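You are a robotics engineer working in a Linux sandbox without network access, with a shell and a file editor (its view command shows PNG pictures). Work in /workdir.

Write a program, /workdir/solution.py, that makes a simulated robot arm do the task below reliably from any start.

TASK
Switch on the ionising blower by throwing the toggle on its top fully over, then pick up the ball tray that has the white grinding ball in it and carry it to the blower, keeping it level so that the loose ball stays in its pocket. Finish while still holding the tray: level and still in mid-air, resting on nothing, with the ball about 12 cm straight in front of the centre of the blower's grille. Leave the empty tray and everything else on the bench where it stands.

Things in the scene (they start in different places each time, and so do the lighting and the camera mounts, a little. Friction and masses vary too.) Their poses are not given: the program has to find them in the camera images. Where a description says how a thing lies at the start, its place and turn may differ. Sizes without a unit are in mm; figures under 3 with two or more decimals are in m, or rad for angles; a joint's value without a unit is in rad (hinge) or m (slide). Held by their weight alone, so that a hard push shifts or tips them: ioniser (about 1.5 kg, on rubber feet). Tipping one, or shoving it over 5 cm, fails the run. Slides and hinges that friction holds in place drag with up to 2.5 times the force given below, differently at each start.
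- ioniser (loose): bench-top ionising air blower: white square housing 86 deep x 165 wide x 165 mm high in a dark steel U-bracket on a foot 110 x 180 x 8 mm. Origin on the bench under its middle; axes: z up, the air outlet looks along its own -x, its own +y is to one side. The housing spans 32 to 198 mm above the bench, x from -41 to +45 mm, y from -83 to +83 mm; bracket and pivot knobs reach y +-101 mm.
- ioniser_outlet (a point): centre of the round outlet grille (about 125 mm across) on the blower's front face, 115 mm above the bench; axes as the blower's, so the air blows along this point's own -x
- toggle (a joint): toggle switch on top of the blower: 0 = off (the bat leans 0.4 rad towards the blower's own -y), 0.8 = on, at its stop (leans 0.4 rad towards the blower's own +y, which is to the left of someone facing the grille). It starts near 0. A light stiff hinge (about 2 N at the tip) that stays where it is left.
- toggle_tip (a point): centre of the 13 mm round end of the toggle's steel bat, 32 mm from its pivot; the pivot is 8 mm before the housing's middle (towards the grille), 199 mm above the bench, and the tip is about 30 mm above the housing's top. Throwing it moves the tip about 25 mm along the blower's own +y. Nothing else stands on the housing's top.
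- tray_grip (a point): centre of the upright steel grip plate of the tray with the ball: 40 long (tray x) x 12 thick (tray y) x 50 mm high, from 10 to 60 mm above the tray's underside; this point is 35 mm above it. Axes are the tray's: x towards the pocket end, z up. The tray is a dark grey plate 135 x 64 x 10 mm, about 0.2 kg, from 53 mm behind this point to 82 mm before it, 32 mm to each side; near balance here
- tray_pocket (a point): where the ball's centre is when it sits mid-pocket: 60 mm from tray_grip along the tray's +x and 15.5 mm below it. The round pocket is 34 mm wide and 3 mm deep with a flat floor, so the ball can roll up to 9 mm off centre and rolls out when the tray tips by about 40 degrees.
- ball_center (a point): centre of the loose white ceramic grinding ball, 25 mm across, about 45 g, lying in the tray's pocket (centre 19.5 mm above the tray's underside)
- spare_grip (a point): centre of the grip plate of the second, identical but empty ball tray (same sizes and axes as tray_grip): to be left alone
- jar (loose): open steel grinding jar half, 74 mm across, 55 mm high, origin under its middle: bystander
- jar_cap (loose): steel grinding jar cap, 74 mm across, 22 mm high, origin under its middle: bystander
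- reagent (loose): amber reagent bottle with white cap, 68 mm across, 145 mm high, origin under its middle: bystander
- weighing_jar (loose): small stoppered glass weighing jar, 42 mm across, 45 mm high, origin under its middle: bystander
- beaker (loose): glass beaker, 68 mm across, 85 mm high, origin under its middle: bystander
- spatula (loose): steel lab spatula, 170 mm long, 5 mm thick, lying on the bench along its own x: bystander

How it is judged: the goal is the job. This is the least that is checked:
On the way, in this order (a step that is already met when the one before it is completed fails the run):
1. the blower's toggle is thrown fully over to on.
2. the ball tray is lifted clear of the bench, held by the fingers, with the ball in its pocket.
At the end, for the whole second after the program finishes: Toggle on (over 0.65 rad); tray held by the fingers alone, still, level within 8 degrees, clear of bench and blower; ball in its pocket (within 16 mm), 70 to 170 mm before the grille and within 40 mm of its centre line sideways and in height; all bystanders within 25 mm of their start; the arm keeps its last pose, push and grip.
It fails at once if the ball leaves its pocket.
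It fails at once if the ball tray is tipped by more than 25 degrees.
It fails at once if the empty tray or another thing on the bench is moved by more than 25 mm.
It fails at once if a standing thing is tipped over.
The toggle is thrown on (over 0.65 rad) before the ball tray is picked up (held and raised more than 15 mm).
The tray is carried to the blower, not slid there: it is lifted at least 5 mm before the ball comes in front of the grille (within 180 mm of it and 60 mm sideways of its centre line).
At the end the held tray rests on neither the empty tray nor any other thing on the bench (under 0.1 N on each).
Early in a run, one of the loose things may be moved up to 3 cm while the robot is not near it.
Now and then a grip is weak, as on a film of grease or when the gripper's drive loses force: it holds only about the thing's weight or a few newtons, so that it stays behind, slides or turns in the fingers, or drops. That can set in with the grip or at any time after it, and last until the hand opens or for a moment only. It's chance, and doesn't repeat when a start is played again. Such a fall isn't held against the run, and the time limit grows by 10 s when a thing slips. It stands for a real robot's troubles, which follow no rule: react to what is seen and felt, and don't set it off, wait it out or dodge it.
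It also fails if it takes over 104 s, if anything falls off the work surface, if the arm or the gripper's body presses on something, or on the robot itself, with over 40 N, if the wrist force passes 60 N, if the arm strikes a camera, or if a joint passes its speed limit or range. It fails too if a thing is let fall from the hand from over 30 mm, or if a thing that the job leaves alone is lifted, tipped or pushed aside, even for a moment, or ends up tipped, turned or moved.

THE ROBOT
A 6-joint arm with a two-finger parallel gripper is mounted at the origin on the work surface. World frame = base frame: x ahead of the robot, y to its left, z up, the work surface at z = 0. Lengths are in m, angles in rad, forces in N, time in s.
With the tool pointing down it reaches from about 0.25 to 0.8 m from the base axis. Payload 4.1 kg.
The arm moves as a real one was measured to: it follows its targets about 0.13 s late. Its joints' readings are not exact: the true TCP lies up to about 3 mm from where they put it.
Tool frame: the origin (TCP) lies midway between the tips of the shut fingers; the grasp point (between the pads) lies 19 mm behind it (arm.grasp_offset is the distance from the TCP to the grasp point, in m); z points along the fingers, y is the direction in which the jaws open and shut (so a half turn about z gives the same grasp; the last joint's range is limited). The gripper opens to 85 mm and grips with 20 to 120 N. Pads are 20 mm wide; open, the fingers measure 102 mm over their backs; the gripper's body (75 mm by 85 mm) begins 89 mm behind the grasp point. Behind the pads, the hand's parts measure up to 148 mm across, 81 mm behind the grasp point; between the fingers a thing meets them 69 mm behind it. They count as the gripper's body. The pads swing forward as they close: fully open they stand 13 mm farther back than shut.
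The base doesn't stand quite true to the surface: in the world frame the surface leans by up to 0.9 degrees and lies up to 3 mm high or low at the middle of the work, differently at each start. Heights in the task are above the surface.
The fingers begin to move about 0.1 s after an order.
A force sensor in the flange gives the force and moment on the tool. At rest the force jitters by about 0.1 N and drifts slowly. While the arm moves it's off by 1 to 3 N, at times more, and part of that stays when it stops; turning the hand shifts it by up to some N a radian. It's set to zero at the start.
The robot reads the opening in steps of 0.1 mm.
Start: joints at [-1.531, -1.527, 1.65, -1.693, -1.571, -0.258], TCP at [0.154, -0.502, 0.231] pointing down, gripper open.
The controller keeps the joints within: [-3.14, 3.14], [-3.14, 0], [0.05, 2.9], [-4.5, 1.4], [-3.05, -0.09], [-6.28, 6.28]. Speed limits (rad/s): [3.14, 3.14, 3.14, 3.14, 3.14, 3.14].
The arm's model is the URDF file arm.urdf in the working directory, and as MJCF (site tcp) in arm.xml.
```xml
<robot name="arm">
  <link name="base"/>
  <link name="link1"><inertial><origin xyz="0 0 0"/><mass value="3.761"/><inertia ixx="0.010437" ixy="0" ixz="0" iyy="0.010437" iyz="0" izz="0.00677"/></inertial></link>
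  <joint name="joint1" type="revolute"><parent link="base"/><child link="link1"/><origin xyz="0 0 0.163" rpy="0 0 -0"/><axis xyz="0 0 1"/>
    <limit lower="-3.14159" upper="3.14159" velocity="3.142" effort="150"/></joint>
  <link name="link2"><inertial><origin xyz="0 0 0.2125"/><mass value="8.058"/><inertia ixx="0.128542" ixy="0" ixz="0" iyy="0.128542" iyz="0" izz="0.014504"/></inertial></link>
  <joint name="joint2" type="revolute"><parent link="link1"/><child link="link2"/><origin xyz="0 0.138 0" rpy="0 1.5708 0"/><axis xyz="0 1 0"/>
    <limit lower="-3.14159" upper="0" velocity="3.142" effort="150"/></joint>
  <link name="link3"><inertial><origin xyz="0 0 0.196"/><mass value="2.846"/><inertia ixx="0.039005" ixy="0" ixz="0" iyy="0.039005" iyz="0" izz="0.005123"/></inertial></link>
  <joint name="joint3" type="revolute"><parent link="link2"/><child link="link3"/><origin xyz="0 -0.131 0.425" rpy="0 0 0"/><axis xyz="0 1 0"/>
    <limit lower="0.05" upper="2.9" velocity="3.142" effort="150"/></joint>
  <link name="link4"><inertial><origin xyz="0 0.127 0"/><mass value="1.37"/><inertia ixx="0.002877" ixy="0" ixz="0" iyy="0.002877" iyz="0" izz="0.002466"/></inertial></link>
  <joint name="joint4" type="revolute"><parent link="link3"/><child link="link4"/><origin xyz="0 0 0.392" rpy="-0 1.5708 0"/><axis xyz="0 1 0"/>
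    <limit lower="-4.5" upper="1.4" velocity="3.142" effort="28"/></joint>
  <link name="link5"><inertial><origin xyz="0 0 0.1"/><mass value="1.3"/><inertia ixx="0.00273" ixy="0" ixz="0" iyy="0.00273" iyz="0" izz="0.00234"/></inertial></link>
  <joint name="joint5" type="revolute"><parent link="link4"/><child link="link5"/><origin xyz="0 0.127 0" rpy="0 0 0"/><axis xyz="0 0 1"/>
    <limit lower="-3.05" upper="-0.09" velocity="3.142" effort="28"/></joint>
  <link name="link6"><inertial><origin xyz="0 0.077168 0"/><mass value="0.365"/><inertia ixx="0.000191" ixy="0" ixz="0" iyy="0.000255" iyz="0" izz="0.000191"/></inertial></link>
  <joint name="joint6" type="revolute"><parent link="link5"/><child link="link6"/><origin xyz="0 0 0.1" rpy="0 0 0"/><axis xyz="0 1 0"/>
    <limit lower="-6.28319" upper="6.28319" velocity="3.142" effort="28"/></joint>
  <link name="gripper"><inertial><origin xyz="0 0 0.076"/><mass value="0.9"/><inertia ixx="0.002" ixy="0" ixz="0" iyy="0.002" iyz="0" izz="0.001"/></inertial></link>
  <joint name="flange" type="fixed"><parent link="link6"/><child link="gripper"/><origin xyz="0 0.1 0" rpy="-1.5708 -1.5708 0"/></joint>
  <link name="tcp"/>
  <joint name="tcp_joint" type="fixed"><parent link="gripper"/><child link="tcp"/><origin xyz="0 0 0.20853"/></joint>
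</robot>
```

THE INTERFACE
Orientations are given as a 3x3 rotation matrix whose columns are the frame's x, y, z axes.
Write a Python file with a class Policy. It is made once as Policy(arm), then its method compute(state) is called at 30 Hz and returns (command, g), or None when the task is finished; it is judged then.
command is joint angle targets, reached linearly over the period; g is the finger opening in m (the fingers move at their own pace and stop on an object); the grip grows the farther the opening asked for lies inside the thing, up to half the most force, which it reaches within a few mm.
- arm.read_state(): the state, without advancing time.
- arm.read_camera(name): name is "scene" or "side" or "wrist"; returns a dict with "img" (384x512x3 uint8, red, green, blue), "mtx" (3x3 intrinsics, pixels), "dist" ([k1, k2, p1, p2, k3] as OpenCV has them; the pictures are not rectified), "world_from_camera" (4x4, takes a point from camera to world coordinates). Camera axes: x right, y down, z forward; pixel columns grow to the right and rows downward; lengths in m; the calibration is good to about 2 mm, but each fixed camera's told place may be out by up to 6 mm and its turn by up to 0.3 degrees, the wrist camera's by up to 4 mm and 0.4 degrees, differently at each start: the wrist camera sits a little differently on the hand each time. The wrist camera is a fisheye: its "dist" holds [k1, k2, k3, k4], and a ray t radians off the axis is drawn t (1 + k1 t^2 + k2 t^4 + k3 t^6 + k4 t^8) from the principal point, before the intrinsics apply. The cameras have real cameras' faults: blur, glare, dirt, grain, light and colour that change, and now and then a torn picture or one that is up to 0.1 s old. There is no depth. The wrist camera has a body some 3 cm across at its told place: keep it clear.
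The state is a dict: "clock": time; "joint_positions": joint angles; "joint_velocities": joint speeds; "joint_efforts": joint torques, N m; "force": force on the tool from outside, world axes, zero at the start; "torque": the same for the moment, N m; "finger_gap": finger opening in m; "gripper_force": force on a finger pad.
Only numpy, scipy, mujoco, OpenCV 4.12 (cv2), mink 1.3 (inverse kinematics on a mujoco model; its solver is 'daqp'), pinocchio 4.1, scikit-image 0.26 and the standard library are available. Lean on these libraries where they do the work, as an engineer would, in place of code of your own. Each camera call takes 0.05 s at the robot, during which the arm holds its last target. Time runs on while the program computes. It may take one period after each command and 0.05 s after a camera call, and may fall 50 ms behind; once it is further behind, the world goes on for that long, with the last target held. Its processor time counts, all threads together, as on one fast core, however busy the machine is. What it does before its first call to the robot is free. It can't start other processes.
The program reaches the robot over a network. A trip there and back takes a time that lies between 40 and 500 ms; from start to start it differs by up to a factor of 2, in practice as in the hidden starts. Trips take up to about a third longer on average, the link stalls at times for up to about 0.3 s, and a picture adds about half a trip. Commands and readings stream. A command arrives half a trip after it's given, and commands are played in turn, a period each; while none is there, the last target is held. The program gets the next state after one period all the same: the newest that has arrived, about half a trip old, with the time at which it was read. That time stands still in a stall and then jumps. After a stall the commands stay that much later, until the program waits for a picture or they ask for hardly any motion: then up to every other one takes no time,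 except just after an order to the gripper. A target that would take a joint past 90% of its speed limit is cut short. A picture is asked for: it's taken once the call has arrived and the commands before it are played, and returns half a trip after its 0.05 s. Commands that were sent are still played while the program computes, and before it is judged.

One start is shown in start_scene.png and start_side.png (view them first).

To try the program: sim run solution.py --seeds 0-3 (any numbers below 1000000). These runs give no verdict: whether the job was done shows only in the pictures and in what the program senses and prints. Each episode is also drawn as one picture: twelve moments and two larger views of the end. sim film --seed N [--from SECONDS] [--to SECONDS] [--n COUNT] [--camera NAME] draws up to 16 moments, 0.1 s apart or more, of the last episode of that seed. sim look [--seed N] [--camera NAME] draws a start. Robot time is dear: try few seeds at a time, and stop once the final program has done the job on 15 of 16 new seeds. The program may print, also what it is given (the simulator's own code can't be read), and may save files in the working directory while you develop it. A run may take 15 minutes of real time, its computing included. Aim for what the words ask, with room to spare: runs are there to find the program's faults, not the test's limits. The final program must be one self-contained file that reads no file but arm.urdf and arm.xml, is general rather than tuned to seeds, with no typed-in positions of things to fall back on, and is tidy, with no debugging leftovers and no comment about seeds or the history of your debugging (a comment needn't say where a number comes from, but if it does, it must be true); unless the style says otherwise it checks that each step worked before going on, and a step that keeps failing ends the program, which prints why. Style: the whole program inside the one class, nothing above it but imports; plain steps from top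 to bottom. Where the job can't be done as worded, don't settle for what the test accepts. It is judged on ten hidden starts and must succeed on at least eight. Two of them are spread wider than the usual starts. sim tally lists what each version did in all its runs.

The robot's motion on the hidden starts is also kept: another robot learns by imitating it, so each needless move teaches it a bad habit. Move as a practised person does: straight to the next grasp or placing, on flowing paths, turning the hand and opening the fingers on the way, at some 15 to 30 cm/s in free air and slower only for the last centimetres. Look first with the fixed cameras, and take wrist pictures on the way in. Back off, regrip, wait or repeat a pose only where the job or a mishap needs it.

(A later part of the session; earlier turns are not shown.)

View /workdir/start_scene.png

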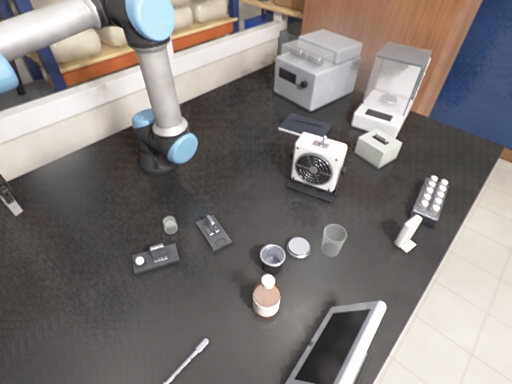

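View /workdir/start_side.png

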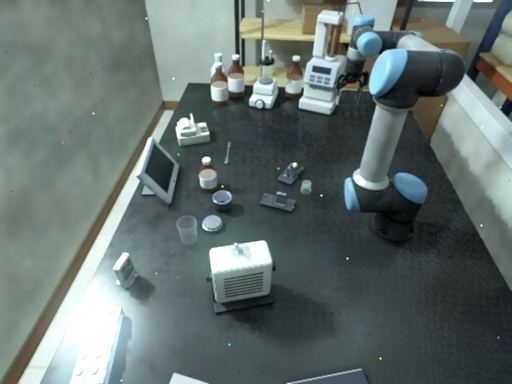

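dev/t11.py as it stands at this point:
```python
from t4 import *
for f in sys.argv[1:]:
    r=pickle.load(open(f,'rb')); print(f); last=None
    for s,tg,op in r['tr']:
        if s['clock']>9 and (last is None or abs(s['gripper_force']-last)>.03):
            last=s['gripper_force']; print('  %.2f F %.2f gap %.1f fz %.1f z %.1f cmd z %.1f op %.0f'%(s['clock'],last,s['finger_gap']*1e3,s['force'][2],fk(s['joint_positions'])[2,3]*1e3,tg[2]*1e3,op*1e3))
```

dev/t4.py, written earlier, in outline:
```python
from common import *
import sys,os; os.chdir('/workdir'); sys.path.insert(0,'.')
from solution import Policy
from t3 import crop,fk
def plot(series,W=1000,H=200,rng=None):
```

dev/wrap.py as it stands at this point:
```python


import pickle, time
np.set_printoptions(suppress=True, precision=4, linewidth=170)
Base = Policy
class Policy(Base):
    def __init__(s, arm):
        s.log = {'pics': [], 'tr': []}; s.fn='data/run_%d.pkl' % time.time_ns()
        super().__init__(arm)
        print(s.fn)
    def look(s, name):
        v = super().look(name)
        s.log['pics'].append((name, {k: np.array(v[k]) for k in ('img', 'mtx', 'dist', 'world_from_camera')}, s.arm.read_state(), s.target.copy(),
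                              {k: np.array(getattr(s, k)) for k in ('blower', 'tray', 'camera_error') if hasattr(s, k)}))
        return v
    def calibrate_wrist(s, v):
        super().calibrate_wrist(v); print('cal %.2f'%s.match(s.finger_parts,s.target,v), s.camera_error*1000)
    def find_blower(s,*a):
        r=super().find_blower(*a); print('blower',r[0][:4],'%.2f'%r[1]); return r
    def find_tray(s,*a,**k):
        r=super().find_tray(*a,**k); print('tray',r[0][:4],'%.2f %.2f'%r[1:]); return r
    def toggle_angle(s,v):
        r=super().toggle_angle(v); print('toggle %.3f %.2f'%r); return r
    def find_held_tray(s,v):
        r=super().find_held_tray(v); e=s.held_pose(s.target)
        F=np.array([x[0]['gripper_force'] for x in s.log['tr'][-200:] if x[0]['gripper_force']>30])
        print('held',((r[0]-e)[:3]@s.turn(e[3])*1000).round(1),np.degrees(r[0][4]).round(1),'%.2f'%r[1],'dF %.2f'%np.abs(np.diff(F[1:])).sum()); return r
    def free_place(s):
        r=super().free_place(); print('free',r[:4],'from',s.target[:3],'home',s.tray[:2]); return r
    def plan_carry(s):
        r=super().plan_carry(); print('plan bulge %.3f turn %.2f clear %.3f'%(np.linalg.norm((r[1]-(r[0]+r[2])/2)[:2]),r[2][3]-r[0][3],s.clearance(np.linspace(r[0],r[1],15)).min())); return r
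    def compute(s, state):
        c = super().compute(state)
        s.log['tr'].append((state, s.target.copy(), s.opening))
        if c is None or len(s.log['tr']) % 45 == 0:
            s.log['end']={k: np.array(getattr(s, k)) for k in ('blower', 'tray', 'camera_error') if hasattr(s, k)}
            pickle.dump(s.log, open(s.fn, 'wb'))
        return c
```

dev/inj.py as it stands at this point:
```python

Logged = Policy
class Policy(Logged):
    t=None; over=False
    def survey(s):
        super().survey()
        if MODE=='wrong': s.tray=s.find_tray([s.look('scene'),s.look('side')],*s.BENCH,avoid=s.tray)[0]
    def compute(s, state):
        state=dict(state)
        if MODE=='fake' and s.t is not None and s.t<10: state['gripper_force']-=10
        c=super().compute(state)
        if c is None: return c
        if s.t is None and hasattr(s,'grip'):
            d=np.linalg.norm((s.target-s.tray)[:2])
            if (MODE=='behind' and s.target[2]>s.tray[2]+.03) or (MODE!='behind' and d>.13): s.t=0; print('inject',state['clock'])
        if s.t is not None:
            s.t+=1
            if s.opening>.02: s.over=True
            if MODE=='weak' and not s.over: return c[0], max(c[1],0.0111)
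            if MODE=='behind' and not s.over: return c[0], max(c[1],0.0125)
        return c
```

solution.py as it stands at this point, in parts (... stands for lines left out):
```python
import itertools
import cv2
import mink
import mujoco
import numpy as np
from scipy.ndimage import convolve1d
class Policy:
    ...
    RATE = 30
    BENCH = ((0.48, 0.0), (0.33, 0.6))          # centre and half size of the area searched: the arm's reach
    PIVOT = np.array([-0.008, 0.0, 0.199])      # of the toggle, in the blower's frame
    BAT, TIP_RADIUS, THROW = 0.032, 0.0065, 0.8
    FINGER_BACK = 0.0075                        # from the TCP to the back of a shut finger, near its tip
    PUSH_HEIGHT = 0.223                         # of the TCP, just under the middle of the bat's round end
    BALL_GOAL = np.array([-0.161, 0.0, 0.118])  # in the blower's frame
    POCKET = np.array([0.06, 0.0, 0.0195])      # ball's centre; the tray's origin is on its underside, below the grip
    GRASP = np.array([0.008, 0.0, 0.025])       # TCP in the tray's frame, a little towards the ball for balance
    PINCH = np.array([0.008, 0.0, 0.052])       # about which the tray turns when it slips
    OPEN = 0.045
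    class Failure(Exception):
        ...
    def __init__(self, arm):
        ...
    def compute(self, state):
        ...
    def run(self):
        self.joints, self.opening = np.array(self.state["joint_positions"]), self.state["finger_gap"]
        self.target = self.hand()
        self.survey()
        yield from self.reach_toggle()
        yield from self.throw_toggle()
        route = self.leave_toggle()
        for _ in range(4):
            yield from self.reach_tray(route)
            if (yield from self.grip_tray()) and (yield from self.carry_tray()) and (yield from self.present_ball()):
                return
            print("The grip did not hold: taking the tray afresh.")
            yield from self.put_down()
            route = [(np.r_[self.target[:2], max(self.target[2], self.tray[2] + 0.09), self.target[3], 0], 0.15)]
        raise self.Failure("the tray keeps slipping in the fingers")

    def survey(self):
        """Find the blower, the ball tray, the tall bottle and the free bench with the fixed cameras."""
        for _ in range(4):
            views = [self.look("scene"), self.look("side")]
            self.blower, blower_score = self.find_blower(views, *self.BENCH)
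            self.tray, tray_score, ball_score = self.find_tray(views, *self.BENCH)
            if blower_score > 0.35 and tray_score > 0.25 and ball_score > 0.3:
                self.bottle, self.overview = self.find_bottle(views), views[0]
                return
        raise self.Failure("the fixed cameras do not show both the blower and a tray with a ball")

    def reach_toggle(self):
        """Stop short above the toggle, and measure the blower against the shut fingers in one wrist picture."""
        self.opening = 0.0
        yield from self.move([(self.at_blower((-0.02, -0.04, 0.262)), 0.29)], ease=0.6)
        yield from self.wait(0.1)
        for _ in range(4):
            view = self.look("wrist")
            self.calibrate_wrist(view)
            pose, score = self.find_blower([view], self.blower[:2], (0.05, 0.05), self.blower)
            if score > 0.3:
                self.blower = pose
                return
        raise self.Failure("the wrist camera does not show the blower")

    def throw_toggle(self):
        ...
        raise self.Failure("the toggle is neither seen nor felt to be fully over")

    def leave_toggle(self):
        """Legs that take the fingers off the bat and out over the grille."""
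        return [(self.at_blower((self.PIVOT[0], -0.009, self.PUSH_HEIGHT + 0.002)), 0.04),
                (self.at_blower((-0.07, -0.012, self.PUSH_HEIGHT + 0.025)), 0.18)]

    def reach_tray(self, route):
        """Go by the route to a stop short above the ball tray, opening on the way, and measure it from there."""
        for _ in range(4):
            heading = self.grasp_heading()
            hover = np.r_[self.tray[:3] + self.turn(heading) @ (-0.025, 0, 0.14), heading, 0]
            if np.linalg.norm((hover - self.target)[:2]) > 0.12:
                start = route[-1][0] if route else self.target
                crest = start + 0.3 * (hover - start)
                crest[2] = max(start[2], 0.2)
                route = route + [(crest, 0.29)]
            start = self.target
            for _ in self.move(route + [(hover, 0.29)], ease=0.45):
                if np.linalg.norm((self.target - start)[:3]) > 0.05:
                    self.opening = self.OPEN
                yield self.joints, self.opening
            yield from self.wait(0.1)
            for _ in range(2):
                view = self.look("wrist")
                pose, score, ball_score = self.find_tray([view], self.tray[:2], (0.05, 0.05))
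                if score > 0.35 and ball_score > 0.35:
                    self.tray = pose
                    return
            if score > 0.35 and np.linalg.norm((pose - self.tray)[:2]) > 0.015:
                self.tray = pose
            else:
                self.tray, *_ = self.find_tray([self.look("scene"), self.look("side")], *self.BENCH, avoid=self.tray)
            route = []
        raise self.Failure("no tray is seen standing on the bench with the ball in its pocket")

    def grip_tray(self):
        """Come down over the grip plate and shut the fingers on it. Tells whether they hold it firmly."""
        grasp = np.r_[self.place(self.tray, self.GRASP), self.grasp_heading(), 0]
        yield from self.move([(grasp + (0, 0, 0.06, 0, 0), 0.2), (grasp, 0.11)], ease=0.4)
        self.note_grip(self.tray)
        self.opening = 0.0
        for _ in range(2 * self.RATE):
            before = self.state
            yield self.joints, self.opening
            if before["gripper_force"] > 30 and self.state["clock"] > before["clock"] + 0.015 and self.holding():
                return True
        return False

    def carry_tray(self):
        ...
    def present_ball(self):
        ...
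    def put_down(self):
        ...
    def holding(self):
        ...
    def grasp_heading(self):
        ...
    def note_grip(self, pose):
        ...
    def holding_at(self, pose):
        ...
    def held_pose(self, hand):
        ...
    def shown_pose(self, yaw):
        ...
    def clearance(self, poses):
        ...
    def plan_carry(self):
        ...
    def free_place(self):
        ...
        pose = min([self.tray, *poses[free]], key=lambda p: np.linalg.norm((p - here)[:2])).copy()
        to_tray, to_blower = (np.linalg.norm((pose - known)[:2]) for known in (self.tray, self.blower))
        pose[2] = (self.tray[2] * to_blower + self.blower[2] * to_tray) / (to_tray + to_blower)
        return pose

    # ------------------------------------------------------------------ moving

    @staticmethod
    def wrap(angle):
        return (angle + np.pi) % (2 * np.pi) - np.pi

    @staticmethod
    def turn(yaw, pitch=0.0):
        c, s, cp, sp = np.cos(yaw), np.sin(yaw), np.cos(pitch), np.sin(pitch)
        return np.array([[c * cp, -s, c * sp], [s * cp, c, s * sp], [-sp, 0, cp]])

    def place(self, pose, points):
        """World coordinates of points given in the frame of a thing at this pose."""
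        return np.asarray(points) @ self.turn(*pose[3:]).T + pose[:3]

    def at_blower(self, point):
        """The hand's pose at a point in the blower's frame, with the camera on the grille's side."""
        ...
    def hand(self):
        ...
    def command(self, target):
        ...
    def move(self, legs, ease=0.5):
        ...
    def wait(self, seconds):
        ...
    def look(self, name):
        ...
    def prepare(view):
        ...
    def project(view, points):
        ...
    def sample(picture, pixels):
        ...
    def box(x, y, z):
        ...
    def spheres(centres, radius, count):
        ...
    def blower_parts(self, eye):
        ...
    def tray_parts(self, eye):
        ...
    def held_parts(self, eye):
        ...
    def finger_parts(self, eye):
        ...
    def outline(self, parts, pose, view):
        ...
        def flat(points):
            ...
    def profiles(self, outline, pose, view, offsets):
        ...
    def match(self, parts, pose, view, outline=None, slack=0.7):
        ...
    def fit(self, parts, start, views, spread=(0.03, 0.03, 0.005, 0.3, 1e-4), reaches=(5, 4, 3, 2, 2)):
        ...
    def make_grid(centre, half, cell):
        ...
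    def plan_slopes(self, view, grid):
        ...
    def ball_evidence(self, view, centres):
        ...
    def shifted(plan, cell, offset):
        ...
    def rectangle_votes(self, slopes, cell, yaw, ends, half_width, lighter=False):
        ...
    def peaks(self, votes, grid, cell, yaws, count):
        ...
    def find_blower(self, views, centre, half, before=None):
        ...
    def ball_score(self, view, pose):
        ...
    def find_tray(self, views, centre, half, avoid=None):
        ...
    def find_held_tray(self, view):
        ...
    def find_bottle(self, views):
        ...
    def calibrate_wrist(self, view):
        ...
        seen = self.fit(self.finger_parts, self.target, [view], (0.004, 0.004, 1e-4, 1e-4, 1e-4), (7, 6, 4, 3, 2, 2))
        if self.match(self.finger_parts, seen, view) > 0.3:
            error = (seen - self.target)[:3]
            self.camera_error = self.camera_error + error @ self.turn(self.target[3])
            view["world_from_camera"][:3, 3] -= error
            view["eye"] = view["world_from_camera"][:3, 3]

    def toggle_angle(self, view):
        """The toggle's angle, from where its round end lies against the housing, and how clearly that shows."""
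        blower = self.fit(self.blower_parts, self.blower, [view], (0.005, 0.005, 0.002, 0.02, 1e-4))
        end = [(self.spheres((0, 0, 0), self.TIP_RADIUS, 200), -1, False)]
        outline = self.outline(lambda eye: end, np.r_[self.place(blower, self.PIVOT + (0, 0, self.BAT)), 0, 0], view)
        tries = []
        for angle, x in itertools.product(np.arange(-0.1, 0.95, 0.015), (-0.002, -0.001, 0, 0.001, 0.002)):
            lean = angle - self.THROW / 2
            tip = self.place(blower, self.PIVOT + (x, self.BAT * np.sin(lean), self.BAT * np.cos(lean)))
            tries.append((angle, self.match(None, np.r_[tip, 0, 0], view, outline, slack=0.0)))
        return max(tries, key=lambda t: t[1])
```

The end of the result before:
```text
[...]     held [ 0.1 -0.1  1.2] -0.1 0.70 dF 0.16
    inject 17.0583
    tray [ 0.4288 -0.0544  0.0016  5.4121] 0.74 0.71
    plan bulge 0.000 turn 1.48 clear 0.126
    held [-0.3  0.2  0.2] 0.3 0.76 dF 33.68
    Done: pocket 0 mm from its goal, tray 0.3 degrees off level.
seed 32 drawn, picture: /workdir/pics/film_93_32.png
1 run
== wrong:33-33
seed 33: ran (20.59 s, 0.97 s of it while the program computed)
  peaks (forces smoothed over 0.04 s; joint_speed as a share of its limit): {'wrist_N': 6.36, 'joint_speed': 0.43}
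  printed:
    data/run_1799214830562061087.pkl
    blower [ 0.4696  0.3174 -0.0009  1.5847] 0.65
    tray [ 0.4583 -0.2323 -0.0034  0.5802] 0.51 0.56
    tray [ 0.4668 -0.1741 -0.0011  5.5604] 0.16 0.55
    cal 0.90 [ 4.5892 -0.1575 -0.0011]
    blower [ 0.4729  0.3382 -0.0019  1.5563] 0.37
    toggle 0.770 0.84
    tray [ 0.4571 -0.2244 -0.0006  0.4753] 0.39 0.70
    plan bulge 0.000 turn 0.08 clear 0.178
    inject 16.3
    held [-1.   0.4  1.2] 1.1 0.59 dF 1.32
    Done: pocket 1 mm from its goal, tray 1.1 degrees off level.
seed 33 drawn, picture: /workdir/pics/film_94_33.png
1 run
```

```bash
cd /workdir/dev; python t11.py data/run_1799214805486965752.pkl | head -30; cat > t13.py <<'E'
from t4 import *
ims=[]; S=[]
for r in runs()[4:]:
    W=[p for p in r['pics'] if p[0]=='wrist']; v=V.prepare(W[0][1]); V.target=np.r_[W[0][3],0][:5]; V.camera_error=np.zeros(3); V.calibrate_wrist(v)
    b0=W[0][4]['blower']; b,s=V.find_blower([v],b0[:2],(.05,.05),b0)
    S.append((s,crop(v,[V.project(v,V.place(b,V.outline(V.blower_parts,b,v)[0]))],96,2.5)))
S.sort(key=lambda x:x[0]); print([round(float(x[0]),2) for x in S])
r=runs()[-1]; W=[p for p in r['pics'] if p[0]=='wrist']; v=V.prepare(W[2][1]); b=r['end']['tray']
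save('a.png',[x[1] for x in S[:7]]+[crop(v,[V.project(v,V.place(b,V.outline(V.tray_parts,b,v)[0]))],60,4)],4)
E
python t13.py
```

View /workdir/pics/a.png

```text
data/run_1799214805486965752.pkl
  9.03 F 1.01 gap -0.0 fz 1.9 z 230.8 cmd z 230.6 op 0
  9.81 F 0.93 gap -0.0 fz 1.0 z 230.7 cmd z 230.6 op 0
  10.32 F 0.09 gap -0.0 fz 0.4 z 230.8 cmd z 233.8 op 0
  10.35 F 0.00 gap -0.0 fz -0.2 z 230.8 cmd z 234.8 op 0
  14.58 F 1.40 gap 14.0 fz 1.8 z 26.7 cmd z 26.7 op 0
  14.62 F 48.33 gap 9.6 fz 7.3 z 26.8 cmd z 26.7 op 0
  14.66 F 61.92 gap 9.2 fz 4.7 z 27.0 cmd z 26.7 op 0
  14.80 F 62.07 gap 9.2 fz 4.5 z 27.0 cmd z 27.2 op 0
  14.88 F 13.32 gap 11.4 fz 1.7 z 26.9 cmd z 28.9 op 0
  14.93 F 4.98 gap 11.8 fz 0.6 z 26.8 cmd z 29.1 op 0
  14.96 F 5.03 gap 11.8 fz 0.7 z 26.8 cmd z 29.2 op 0
  15.07 F 4.91 gap 11.8 fz 0.3 z 26.8 cmd z 29.0 op 0
  15.10 F 4.85 gap 11.8 fz 0.1 z 26.8 cmd z 28.8 op 0
  15.16 F 4.80 gap 11.8 fz -0.0 z 27.1 cmd z 28.5 op 0
  15.19 F 4.77 gap 11.8 fz -0.0 z 27.4 cmd z 28.4 op 0
  15.22 F 4.72 gap 11.8 fz 0.2 z 27.8 cmd z 28.4 op 0
  15.27 F 4.66 gap 11.8 fz -0.1 z 28.3 cmd z 28.3 op 0
  15.30 F 4.63 gap 11.8 fz -0.1 z 28.6 cmd z 28.3 op 0
  15.37 F 4.59 gap 11.8 fz -0.3 z 29.0 cmd z 28.3 op 0
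  15.43 F 4.71 gap 11.8 fz 0.5 z 29.0 cmd z 28.3 op 0
  15.94 F 4.79 gap 11.8 fz -0.1 z 28.4 cmd z 28.3 op 0
  15.97 F 4.87 gap 11.8 fz -0.1 z 28.4 cmd z 28.4 op 0
  16.70 F 58.91 gap 9.2 fz 1.2 z 28.6 cmd z 28.5 op 45
  16.73 F 49.62 gap 9.6 fz 0.4 z 28.6 cmd z 28.5 op 45
  16.76 F 39.54 gap 10.1 fz 0.1 z 28.6 cmd z 28.5 op 45
  16.80 F 25.85 gap 10.8 fz -0.4 z 28.5 cmd z 28.5 op 45
  16.83 F 19.94 gap 11.1 fz -0.6 z 28.5 cmd z 28.5 op 45
  16.85 F 13.07 gap 11.4 fz -0.9 z 28.5 cmd z 28.5 op 45
  16.88 F 3.40 gap 11.9 fz -1.1 z 28.5 cmd z 28.5 op 45
[0.37, 0.37, 0.42, 0.46, 0.53, 0.6, 0.61, 0.61, 0.62, 0.63, 0.63, 0.64, 0.64, 0.65, 0.65, 0.65, 0.66, 0.67, 0.67, 0.68, 0.71, 0.72, 0.74, 0.74, 0.76, 0.76, 0.76, 0.8, 0.81, 0.81]
```

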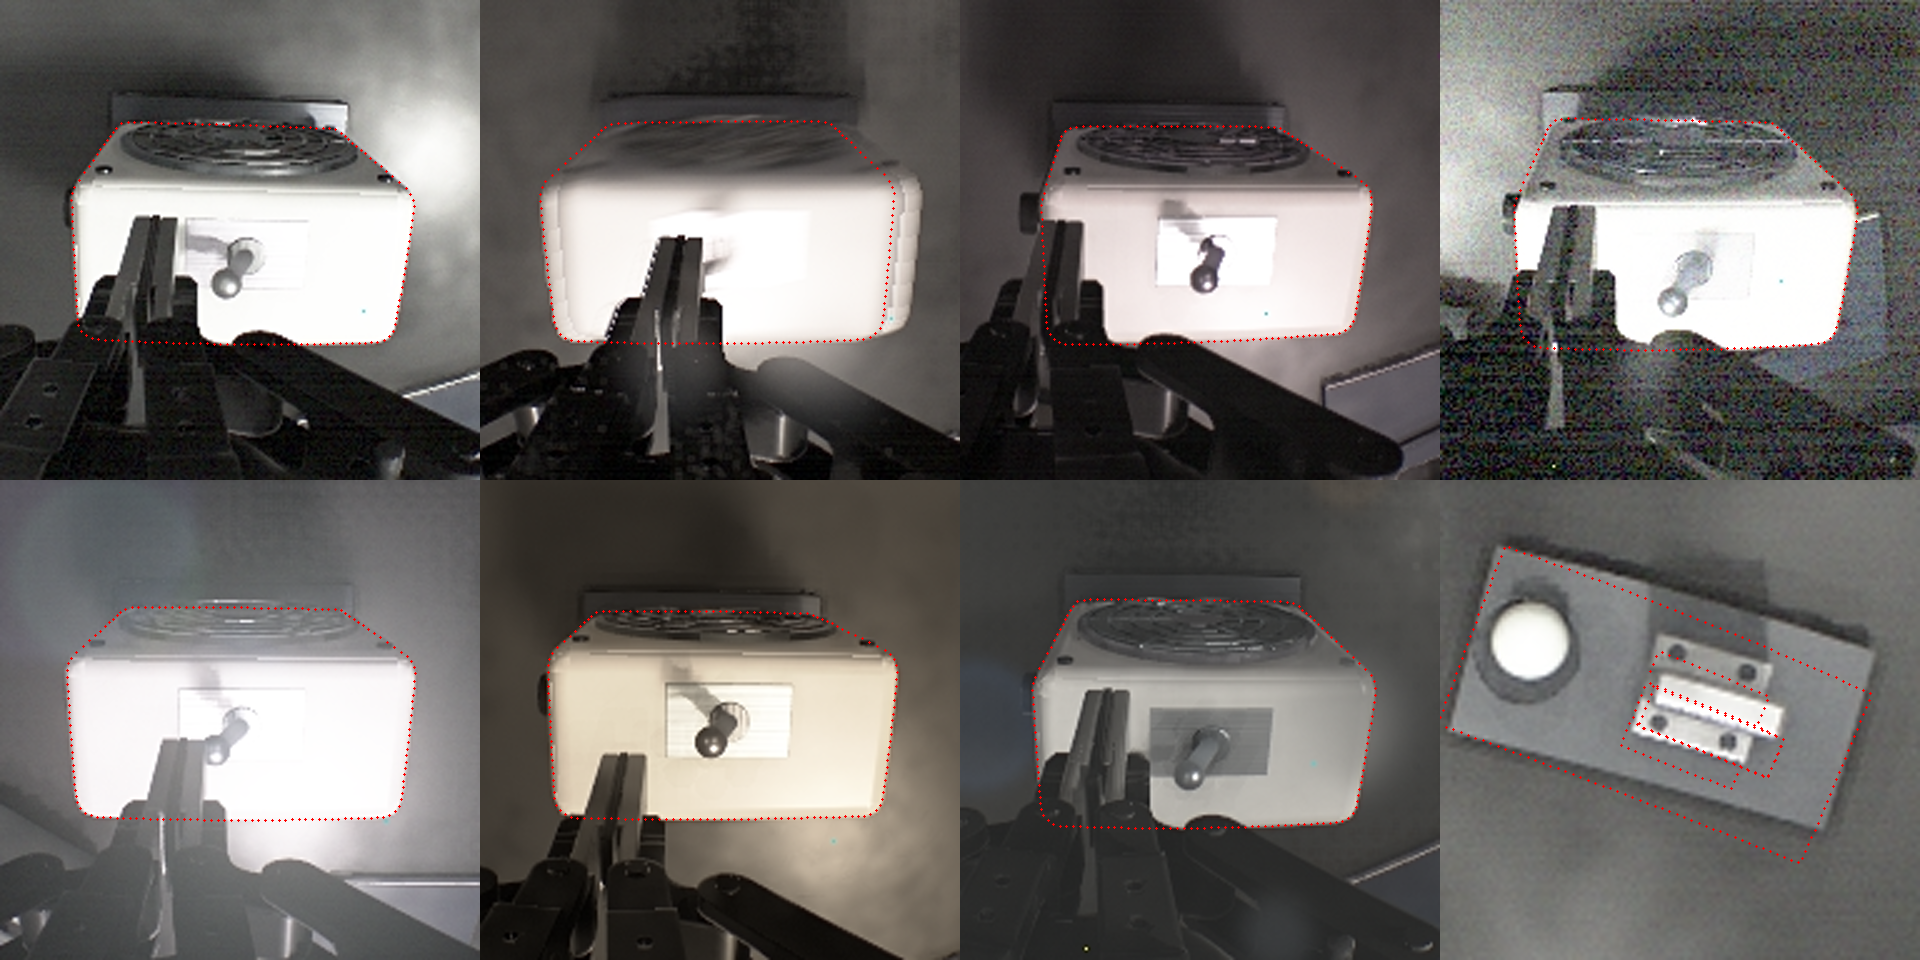

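```bash
cd /workdir/dev; cat > t14.py <<'E'
from t4 import *
r=pickle.load(open('data/run_1799214805486965752.pkl','rb'))
n,v,st,tg,e=r['pics'][2]; print(st['clock'],fk(st['joint_positions'])[:3,3]-tg[:3],st['joint_velocities'])
for s,t,op in r['tr']:
    if st['clock']-1.1<s['clock']<st['clock']+.2: print('%.2f'%s['clock'],(fk(s['joint_positions'])[:3,3]-tg[:3])*1e3,(t-tg)[:3]*1e3)
C=np.array([0.0777,0.01365,-0.1913])
for r in runs()[4:]:
    print([round(1e3*float(np.linalg.norm(p[1]['world_from_camera'][:3,3]+V.turn(p[3][3])@p[4]['camera_error']-p[3][:3]-V.turn(*p[3][3:])@(C*(1,-1,-1)))),1) for p in r['pics'] if p[0]=='wrist'],end=' ')
cv2.imwrite('pics/a.png',cv2.resize(v['img'][...,::-1],None,fx=2,fy=2))
E
python t14.py
```

View /workdir/pics/a.png

```text
5.2 [-0. -0. -0.] [ 0.0009  0.0008 -0.0022 -0.0005  0.0007 -0.0012]
4.12 [ -65.3592 -159.6534   -7.0754] [-18.7291 -45.3276  -2.0703]
4.15 [ -62.6122 -153.0101   -6.7641] [-15.496  -37.5029  -1.7129]
4.17 [ -59.8691 -146.365    -6.4538] [-12.5026 -30.2583  -1.382 ]
4.21 [ -56.2098 -137.4984   -6.0377] [ -9.7999 -23.7173  -1.0833]
4.26 [ -50.7275 -124.2026   -5.4235] [ -7.4284 -17.978   -0.8211]
4.29 [ -47.0657 -115.3388   -5.0089] [ -5.4142 -13.1033  -0.5985]
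4.31 [ -45.2382 -110.9048   -4.8061] [-3.7662 -9.1149 -0.4163]
4.34 [ -41.5828 -102.0389   -4.3971] [-2.4755 -5.9911 -0.2736]
4.39 [-36.0958 -88.7523  -3.7769] [-1.516  -3.669  -0.1676]
4.42 [-32.451  -79.9191  -3.3667] [-0.8473 -2.0506 -0.0937]
4.46 [-28.8456 -71.1629  -2.9726] [-0.4182 -1.0122 -0.0462]
4.49 [-25.2994 -62.5465  -2.5746] [-0.1723 -0.417  -0.019 ]
4.51 [-23.5665 -58.3175  -2.3959] [-0.0529 -0.128  -0.0058]
4.54 [-20.1953 -50.0903  -2.0366] [-0.009  -0.0217 -0.001 ]
4.59 [-15.4832 -38.5343  -1.5435] [0. 0. 0.]
4.62 [-12.6459 -31.5136  -1.2718] [0. 0. 0.]
4.66 [-10.0889 -25.1801  -1.0232] [0. 0. 0.]
4.69 [ -7.8468 -19.5896  -0.8213] [0. 0. 0.]
4.72 [ -5.931  -14.8016  -0.6505] [0. 0. 0.]
4.76 [ -4.3527 -10.8304  -0.5202] [ 0.0566  0.0449 -0.0258]
5.23 [-0.0023 -0.0077 -0.0074] [ 0.3178  0.2522 -0.1451]
5.27 [-0.0049 -0.0022 -0.0027] [ 0.9668  0.7671 -0.4414]
5.30 [-0.0049 -0.0022 -0.0027] [ 2.1517  1.7072 -0.9823]
5.34 [ 0.0001 -0.0011 -0.0027] [ 3.929   3.1174 -1.7937]
5.38 [ 0.0001 -0.0011 -0.0027] [ 6.2421  4.9527 -2.8498]
[0.6, 0.4, 0.6, 0.2] [1.1, 0.5, 1.5, 0.4] [0.6, 0.6, 0.9, 0.4] [1.1, 0.5, 0.8, 0.2] [1.1, 0.3, 0.7, 0.3] [0.5, 0.4, 0.9, 0.3] [0.8, 0.4, 0.5, 0.4] [1.1, 0.5, 1.4, 0.3] [1.1, 0.6, 0.9, 0.2] [0.7, 0.6, 0.6, 0.3] [0.6, 0.5, 0.3, 0.2] [0.6, 0.5, 1.5, 0.3] [0.7, 0.2, 0.3, 0.2] [0.7, 0.3, 0.5, 0.2, 0.1] [0.3, 0.6, 0.8, 0.2] [0.4, 0.5, 0.6, 0.3] [0.6, 0.3, 0.4, 0.2] [0.4, 0.7, 0.2, 0.1, 0.4, 0.0, 0.5, 0.2] [0.6, 0.6, 0.5, 0.3] [0.4, 0.4, 0.5, 0.2] [0.7, 0.3, 0.4, 0.2] [0.4, 0.5, 0.9, 0.2] [0.3, 0.4, 0.5, 0.2] [0.7, 0.4, 0.3, 0.3] [0.4, 0.4, 0.4, 0.1, 0.6, 0.3] [0.4, 0.4, 0.8, 0.1, 0.2, 0.3] [0.2, 0.3, 0.9, 0.2, 0.3, 1.6, 0.5, 0.1, 1.1, 0.3] [0.4, 0.3, 0.5, 0.3] [0.2, 0.5, 0.3, 0.2, 0.8, 0.1, 0.6, 0.3] [0.4, 0.6, 0.4, 0.3]
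```

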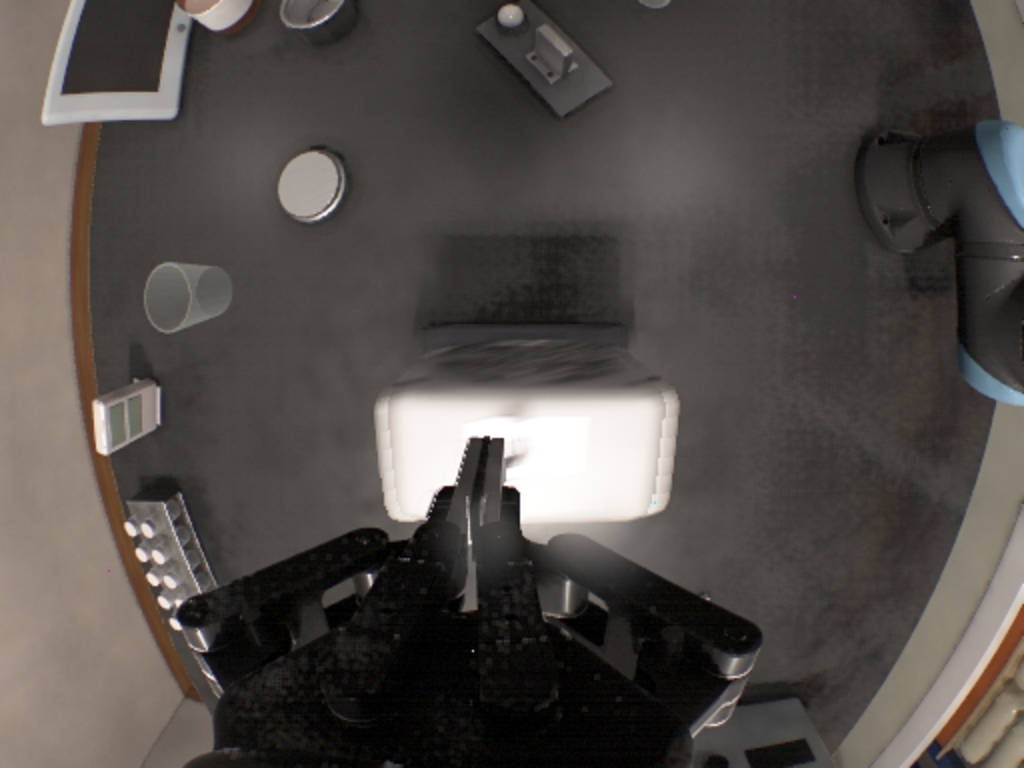

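```bash
cd /workdir/dev; cat > t15.py <<'E'
from t4 import *
for r in runs():
    W=[p for p in r['pics'] if p[0]=='wrist']; b0=W[0][4]['blower']; b1=W[1][4]['blower']
    b2,s=V.find_blower([V.prepare(W[1][1])],b1[:2],(.05,.05),b1)
    vs=[V.prepare(p[1]) for p in r['pics'][:2]]
    T=[p for p in W if p[3][2]<.16 and p[3][2]>.135]
    print('t %.2f shove %.0f after %.1f  s %.2f tray %.0f'%(W[0][2]['clock'],1e3*np.linalg.norm((b1-b0)[:2]),1e3*np.linalg.norm((b2-b1)[:2]),s,1e3*np.linalg.norm((W[0][4]['tray']-r['end']['tray'])[:2])))
E
python t15.py; sim film --seed 32 --from 4.2 --to 5.7 --n 16 --camera side
```

```text
t 4.90 shove 19 after 0.5  s 0.43 tray 7
t 5.25 shove 18 after 0.5  s 0.54 tray 6
t 5.49 shove 11 after 1.2  s 0.60 tray 12
t 5.89 shove 21 after 0.4  s 0.55 tray 6
t 5.38 shove 17 after 0.3  s 0.56 tray 5
t 5.77 shove 33 after 1.4  s 0.58 tray 3
t 5.44 shove 22 after 0.8  s 0.64 tray 5
t 5.85 shove 18 after 1.2  s 0.81 tray 12
t 5.22 shove 22 after 0.7  s 0.70 tray 16
t 5.72 shove 17 after 0.8  s 0.57 tray 8
t 5.54 shove 22 after 0.8  s 0.59 tray 3
t 5.66 shove 38 after 0.8  s 0.59 tray 8
t 5.39 shove 24 after 0.9  s 0.69 tray 7
t 5.42 shove 23 after 0.5  s 0.55 tray 7
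t 4.97 shove 19 after 0.4  s 0.75 tray 2
t 5.59 shove 27 after 0.8  s 0.68 tray 4
t 5.70 shove 22 after 0.4  s 0.73 tray 6
t 5.03 shove 30 after 0.7  s 0.63 tray 2
t 5.30 shove 11 after 0.6  s 0.59 tray 6
t 5.58 shove 16 after 1.0  s 0.77 tray 3
t 5.51 shove 16 after 0.7  s 0.71 tray 9
t 5.43 shove 31 after 0.9  s 0.52 tray 7
t 5.59 shove 19 after 0.8  s 0.59 tray 5
t 4.94 shove 19 after 0.2  s 0.66 tray 3
t 5.74 shove 23 after 0.8  s 0.58 tray 4
t 4.94 shove 18 after 0.4  s 0.71 tray 9
t 5.40 shove 22 after 0.9  s 0.65 tray 3
t 5.78 shove 26 after 0.5  s 0.70 tray 4
t 5.88 shove 26 after 0.8  s 0.66 tray 133
t 5.93 shove 31 after 1.7  s 0.53 tray 157
t 5.33 shove 20 after 0.9  s 0.72 tray 187
t 5.43 shove 22 after 0.6  s 0.76 tray 9
t 5.20 shove 30 after 7.1  s 0.49 tray 7
t 6.24 shove 21 after 1.4  s 0.58 tray 51
picture: /workdir/dev/pics/part_1_32.png
```

View /workdir/dev/pics/part_1_32.png

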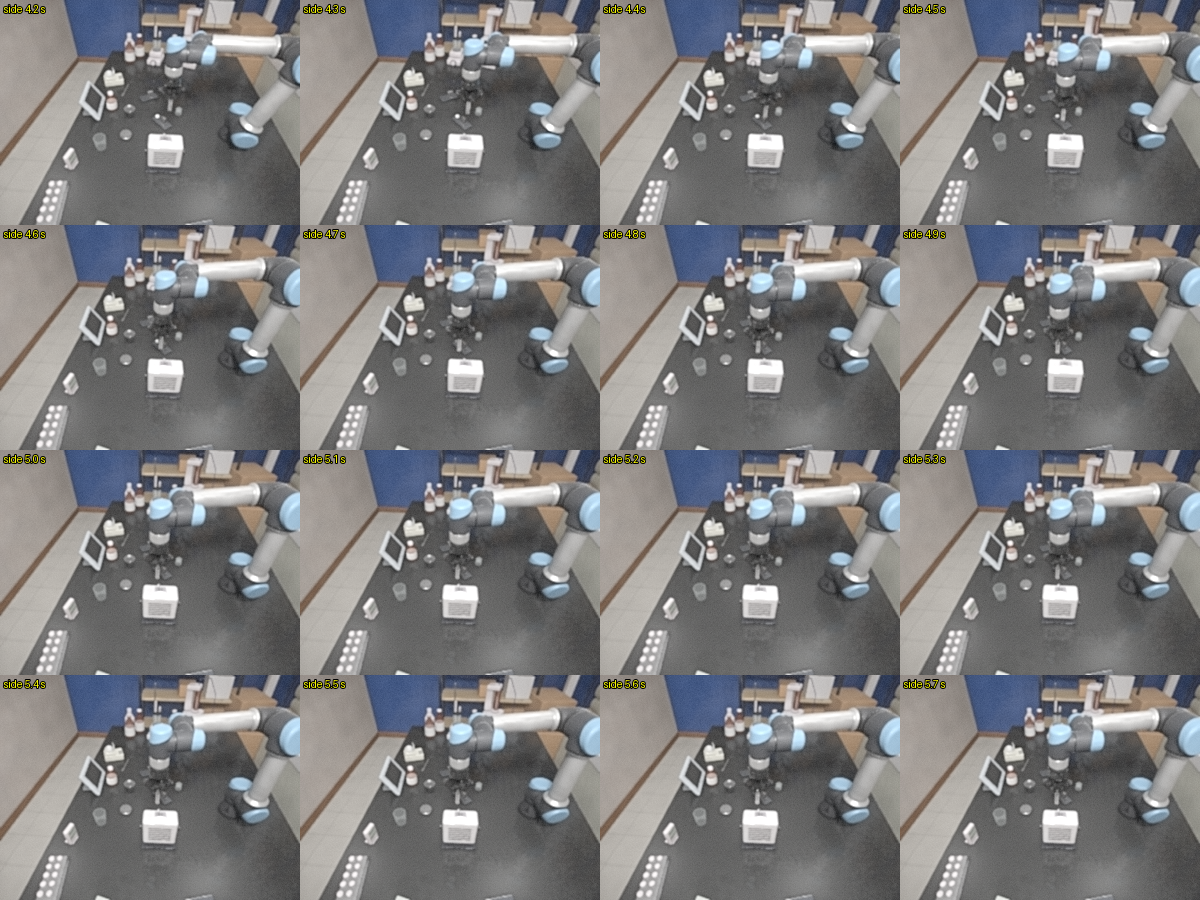

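```bash
cd /workdir; python - <<'E'
s=open('solution.py').read()
s=s.replace('''        yield from self.reach_toggle()
        yield from self.throw_toggle()
        route = self.leave_toggle()
        for _ in range(4):
''','''        yield from self.switch_on()
        yield from self.bring_tray()

    def switch_on(self):
        route = []
        for _ in range(3):
            yield from self.reach_toggle(route)
            if (yield from self.throw_toggle()):
                return
            print("The toggle is not surely over: trying again.")
            route = [(self.at_blower((self.PIVOT[0], -0.045, self.PUSH_HEIGHT)), 0.08)]
        raise self.Failure("the toggle is neither seen nor felt to be fully over")

    def bring_tray(self):
        route = [(self.at_blower((self.PIVOT[0], -0.009, self.PUSH_HEIGHT + 0.002)), 0.04),
                 (self.at_blower((-0.07, -0.012, self.PUSH_HEIGHT + 0.025)), 0.18)]
        for _ in range(6):
''')
a=s.index("    def reach_toggle"); b=s.index("    def grip_tray")
s=s[:a]+'''    def reach_toggle(self, route):
        """Stop short above the toggle, and measure the blower against the shut fingers with the wrist camera."""
        self.opening = 0.0
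        yield from self.move(route + [(self.at_blower((-0.016, -0.045, 0.262)), 0.29)], ease=0.6)
        yield from self.wait(0.1)
        last = None
        for _ in range(5):
            view = self.look("wrist")
            self.calibrate_wrist(view)
            pose, score = self.find_blower([view], self.blower[:2], (0.055, 0.055), self.blower)
            if score > 0.5 or (score > 0.28 and self.agree(pose, last)):
                self.blower = pose
                return
            last = pose
        raise self.Failure("the wrist camera does not show the blower")

    def throw_toggle(self):
        """Push the toggle to its stop with the back of the shut fingers. Tells whether it got there."""
        lean = self.BAT * np.sin(self.THROW / 2)
        touch, end = np.array([-lean, lean + 0.0015]) - self.TIP_RADIUS - self.FINGER_BACK
        x, z, unloaded = self.PIVOT[0], self.PUSH_HEIGHT, self.state["force"]
        # The finger rises with the bat's end over the first half of the throw, so that it doesn't rub.
        legs = [((x, touch - 0.024, z + 0.02), 0.13), ((x, touch - 0.022, z - 0.005), 0.12), ((x, touch, z - 0.005), 0.07),
                ((x, end - 0.012, z), 0.04), ((x, end, z), 0.035)]
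        for attempt in range(4):
            yield from self.move([(self.at_blower(point), speed) for point, speed in legs], ease=0.27)
            yield from self.wait(0.13)
            view = self.look("wrist")
            yield self.joints, self.opening
            blower, score = self.find_blower([view], self.blower[:2], (0.045, 0.045), self.blower)
            if score > 0.35 and np.linalg.norm((blower - self.blower)[:2]) > 0.006:
                return False
            angle, score = self.toggle_angle(view, blower if score > 0.35 else self.blower)
            seen = score > 0.4 and angle > self.THROW / 2
            felt = (unloaded - self.state["force"]) @ self.turn(self.blower[3])[:, 1] > 1.5
            if (seen and angle > self.THROW - 0.05) or (felt and attempt >= 2):
                return True
            end += min(self.BAT * (self.THROW - angle), 0.003) if seen else 0.001
            legs = [((x, end, z), 0.02)]
        return False

    def reach_tray(self, route):
        """Go by the route to a stop short above the ball tray, opening on the way, and measure it from there."""
        for _ in range(4):
            heading, start = self.grasp_heading(), self.target
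            hover = np.r_[self.tray[:3] + self.turn(heading) @ (-0.025, 0, 0.14), heading, 0]
            if np.linalg.norm((hover - start)[:2]) > 0.12:
                crest = 0.7 * (route[-1][0] if route else start) + 0.3 * hover
                crest[2] = max(start[2] + 0.02, 0.2)
                route = route + [(crest, 0.29)]
            for _ in self.move(route + [(hover, 0.29)], ease=0.45):
                if np.linalg.norm((self.target - start)[:3]) > 0.05:
                    self.opening = self.OPEN
                yield self.joints, self.opening
            yield from self.wait(0.1)
            pose = self.tray
            for _ in range(3):
                last = pose
                pose, score, ball_score = self.find_tray([self.look("wrist")], last[:2], (0.05, 0.05))
                if ball_score > 0.35 and (score > 0.55 or (score > 0.4 and self.agree(pose, last))):
                    self.tray = pose
                    return
            if score > 0.4 and np.linalg.norm((pose - self.tray)[:2]) > 0.015:
                self.tray = pose
            else:
                pose, score, ball_score = self.find_tray([self.look("scene"), self.look("side")], *self.BENCH, avoid=self.tray)
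                if score > 0.3 and ball_score > 0.3:
                    self.tray = pose
            route = []
        raise self.Failure("no tray is seen standing on the bench with the ball in its pocket")

'''+s[b:]
s=s.replace('''    def toggle_angle(self, view):''','''    def toggle_angle(self, view, blower):''').replace('''        blower = self.fit(self.blower_parts, self.blower, [view], (0.005, 0.005, 0.002, 0.02, 1e-4))
''','')
s=s.replace('''    @staticmethod
    def make_grid(''','''    @staticmethod
    def agree(pose, other):
        return other is not None and np.linalg.norm((pose - other)[:2]) < 0.002

    @staticmethod
    def make_grid(''')
# keep the top-down order of steps
a=s.index("    def survey(self):"); b=s.index("    def reach_toggle"); sv=s[a:b]; s=s[:a]+s[b:]
s=s.replace("    def switch_on(self):\n",sv+'    def switch_on(self):\n')
a=s.index("    def bring_tray(self):"); b=s.index("    def reach_toggle"); bt=s[a:b]; s=s[:a]+s[b:]
s=s.replace("    def reach_tray(self",bt.replace("def bring_tray(self):\n",'def bring_tray(self):\n        """Leave the toggle backwards and out over the grille, then fetch the tray, afresh if the grip gives way."""\n')+"    def reach_tray(self")
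s=s.replace("    def switch_on(self):\n",'    def switch_on(self):\n        """Throw the toggle, backing off to measure again if the blower was not where it had been seen."""\n')
open('solution.py','w').write(s)
w=open('dev/wrap.py').read()
w=w.replace("def toggle_angle(s,v)","def toggle_angle(s,v,b)").replace("toggle_angle(v)","toggle_angle(v,b)")
open('dev/wrap.py','w').write(w)
w=open('dev/inj.py').read()
w=w.replace("        if MODE=='wrong': s.tray=s.find_tray([s.look('scene'),s.look('side')],*s.BENCH,avoid=s.tray)[0]","""        if MODE=='wrong':
            vs=[s.look('scene'),s.look('side')]; o=s.ball_evidence; s.ball_evidence=lambda v,c: 0*o(v,c)+.5
            s.tray=s.find_tray(vs,*s.BENCH,avoid=s.tray)[0]; del s.ball_evidence
    n=0
    def throw_toggle(s):
        if s.n==0 and MODE=='wrong': s.blower[:3]=s.place(s.blower,(0.022,-0.012,0))
        s.n+=1
        return (yield from super().throw_toggle())""")
w=w.replace("MODE=='behind' and s.target[2]>s.tray[2]+.03","MODE=='behind' and s.opening==0 and s.target[2]>s.tray[2]+.026").replace("max(c[1],0.0125)","max(c[1],0.013 if s.t<22 else 0)").replace("if MODE=='behind' and not s.over:","if MODE=='behind' and s.t<25: state['gripper_force']=62\n            if MODE=='behind' and not s.over:")
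w=w.replace("        c=super().compute(state)","        if MODE=='behind' and s.t is not None and s.t<45 and not s.over: state['gripper_force']=62.\n        c=super().compute(state)").replace("0.013 if s.t<22 else 0","0.013 if s.t<30 else 0")
open('dev/inj.py','w').write(w)
E
for m in behind:34-34 wrong:35-36; do (cat solution.py dev/wrap.py; echo "MODE='${m%:*}'"; cat dev/inj.py) > dev/injected.py; echo "== $m"; sim run dev/injected.py --seeds ${m#*:} | tee -a dev/runs.txt; done
```

```text
== behind:34-34
seed 34: ran (24.16 s, 0.71 s of it while the program computed)
  peaks (forces smoothed over 0.04 s; joint_speed as a share of its limit): {'wrist_N': 6.61, 'joint_speed': 0.56}
  printed:
    data/run_1799214955265896272.pkl
    blower [ 0.4935  0.2936 -0.0015  1.8233] 0.83
    tray [ 0.4768  0.053  -0.005   0.2262] 0.70 0.64
    cal 0.87 [-1.6758  0.5179  0.0004]
    blower [ 0.4765  0.3067 -0.0008  1.8235] 0.70
    blower [ 0.4766  0.3063 -0.0016  1.8194] 0.69
    toggle 0.785 0.79
    tray [ 0.4786  0.0557 -0.0019  0.216 ] 0.77 0.70
    plan bulge 0.000 turn 0.61 clear 0.087
    inject 13.2167
    The grip did not hold: taking the tray afresh.
    tray [ 0.4778  0.0563 -0.0022  0.2154] 0.75 0.71
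    plan bulge 0.000 turn 0.61 clear 0.087
    held [-0.5  0.6  1.2] 0.8 0.60 dF 1.94
    Done: pocket 1 mm from its goal, tray 0.8 degrees off level.
seed 34 drawn, picture: /workdir/pics/film_95_34.png
1 run
== wrong:35-36
seed 35: ran (27.89 s, 1.48 s of it while the program computed)
  peaks (forces smoothed over 0.04 s; joint_speed as a share of its limit): {'wrist_N': 6.37, 'joint_speed': 0.33}
  printed:
    data/run_1799214985439081054.pkl
    blower [ 0.4074  0.3526 -0.0017  2.0122] 0.80
    tray [ 0.5298 -0.1847 -0.0072 -0.0215] 0.74 0.67
    tray [ 0.6007 -0.3094 -0.008  -0.0405] 0.68 0.50
    cal 0.80 [-1.0102 -0.8398 -0.    ]
    blower [0.4283 0.3517 0.0001 2.0171] 0.69
    blower [ 0.4283  0.3513 -0.0005  2.0164] 0.80
    The toggle is not surely over: trying again.
    cal 0.79 [-1.2516 -0.4107 -0.0002]
    blower [ 0.428   0.3509 -0.0002  2.0145] 0.77
    blower [0.4271 0.3507 0.0005 2.0206] 0.70
    toggle 0.815 0.85
    tray [ 0.6021 -0.3022 -0.0017 -0.0391] 0.70 0.22
    tray [ 0.6021 -0.3022 -0.0023 -0.0386] 0.69 0.22
    tray [ 0.602  -0.3022 -0.0022 -0.0382] 0.69 0.23
    tray [ 0.5297 -0.1851 -0.0075 -0.0152] 0.68 0.66
    tray [ 0.5317 -0.1785 -0.0022 -0.0212] 0.70 0.58
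    plan bulge 0.000 turn 1.04 clear 0.095
    inject 23.8
    held [-0.7  0.2  0.3] 0.7 0.57 dF 0.92
    Done: pocket 1 mm from its goal, tray 0.7 degrees off level.
seed 36: ran (23.42 s, 1.09 s of it while the program computed)
  peaks (forces smoothed over 0.04 s; joint_speed as a share of its limit): {'wrist_N': 6.9, 'joint_speed': 0.38}
  printed:
    data/run_1799214985439260704.pkl
    blower [0.3913 0.2358 0.0064 1.6707] 0.78
    tray [ 0.5259 -0.3523 -0.0001  3.2791] 0.63 0.69
    tray [ 0.4937 -0.0364  0.0041  0.4596] 0.79 0.50
    cal 0.89 [ 2.1065 -2.1986 -0.0007]
    blower [0.3918 0.2205 0.0002 1.6571] 0.74
    blower [ 0.3915  0.2208 -0.0004  1.6576] 0.76
    The toggle is not surely over: trying again.
    cal 0.89 [ 1.697  -1.9569 -0.0008]
    blower [0.3914 0.2198 0.0005 1.6571] 0.75
    blower [0.3908 0.2205 0.0002 1.6573] 0.67
    toggle 0.785 0.82
    tray [ 0.517  -0.0221  0.0007  3.5971] 0.49 0.46
    tray [ 0.5169 -0.022   0.0006  3.5977] 0.49 0.45
    plan bulge 0.000 turn -0.94 clear 0.092
    held [-0.7  0.3  2.4] 0.7 0.51 dF 0.93
    Done: pocket 2 mm from its goal, tray 0.7 degrees off level.
seed 35 drawn, picture: /workdir/pics/film_97_35.png
seed 36 drawn, picture: /workdir/pics/film_97_36.png
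2 run
```

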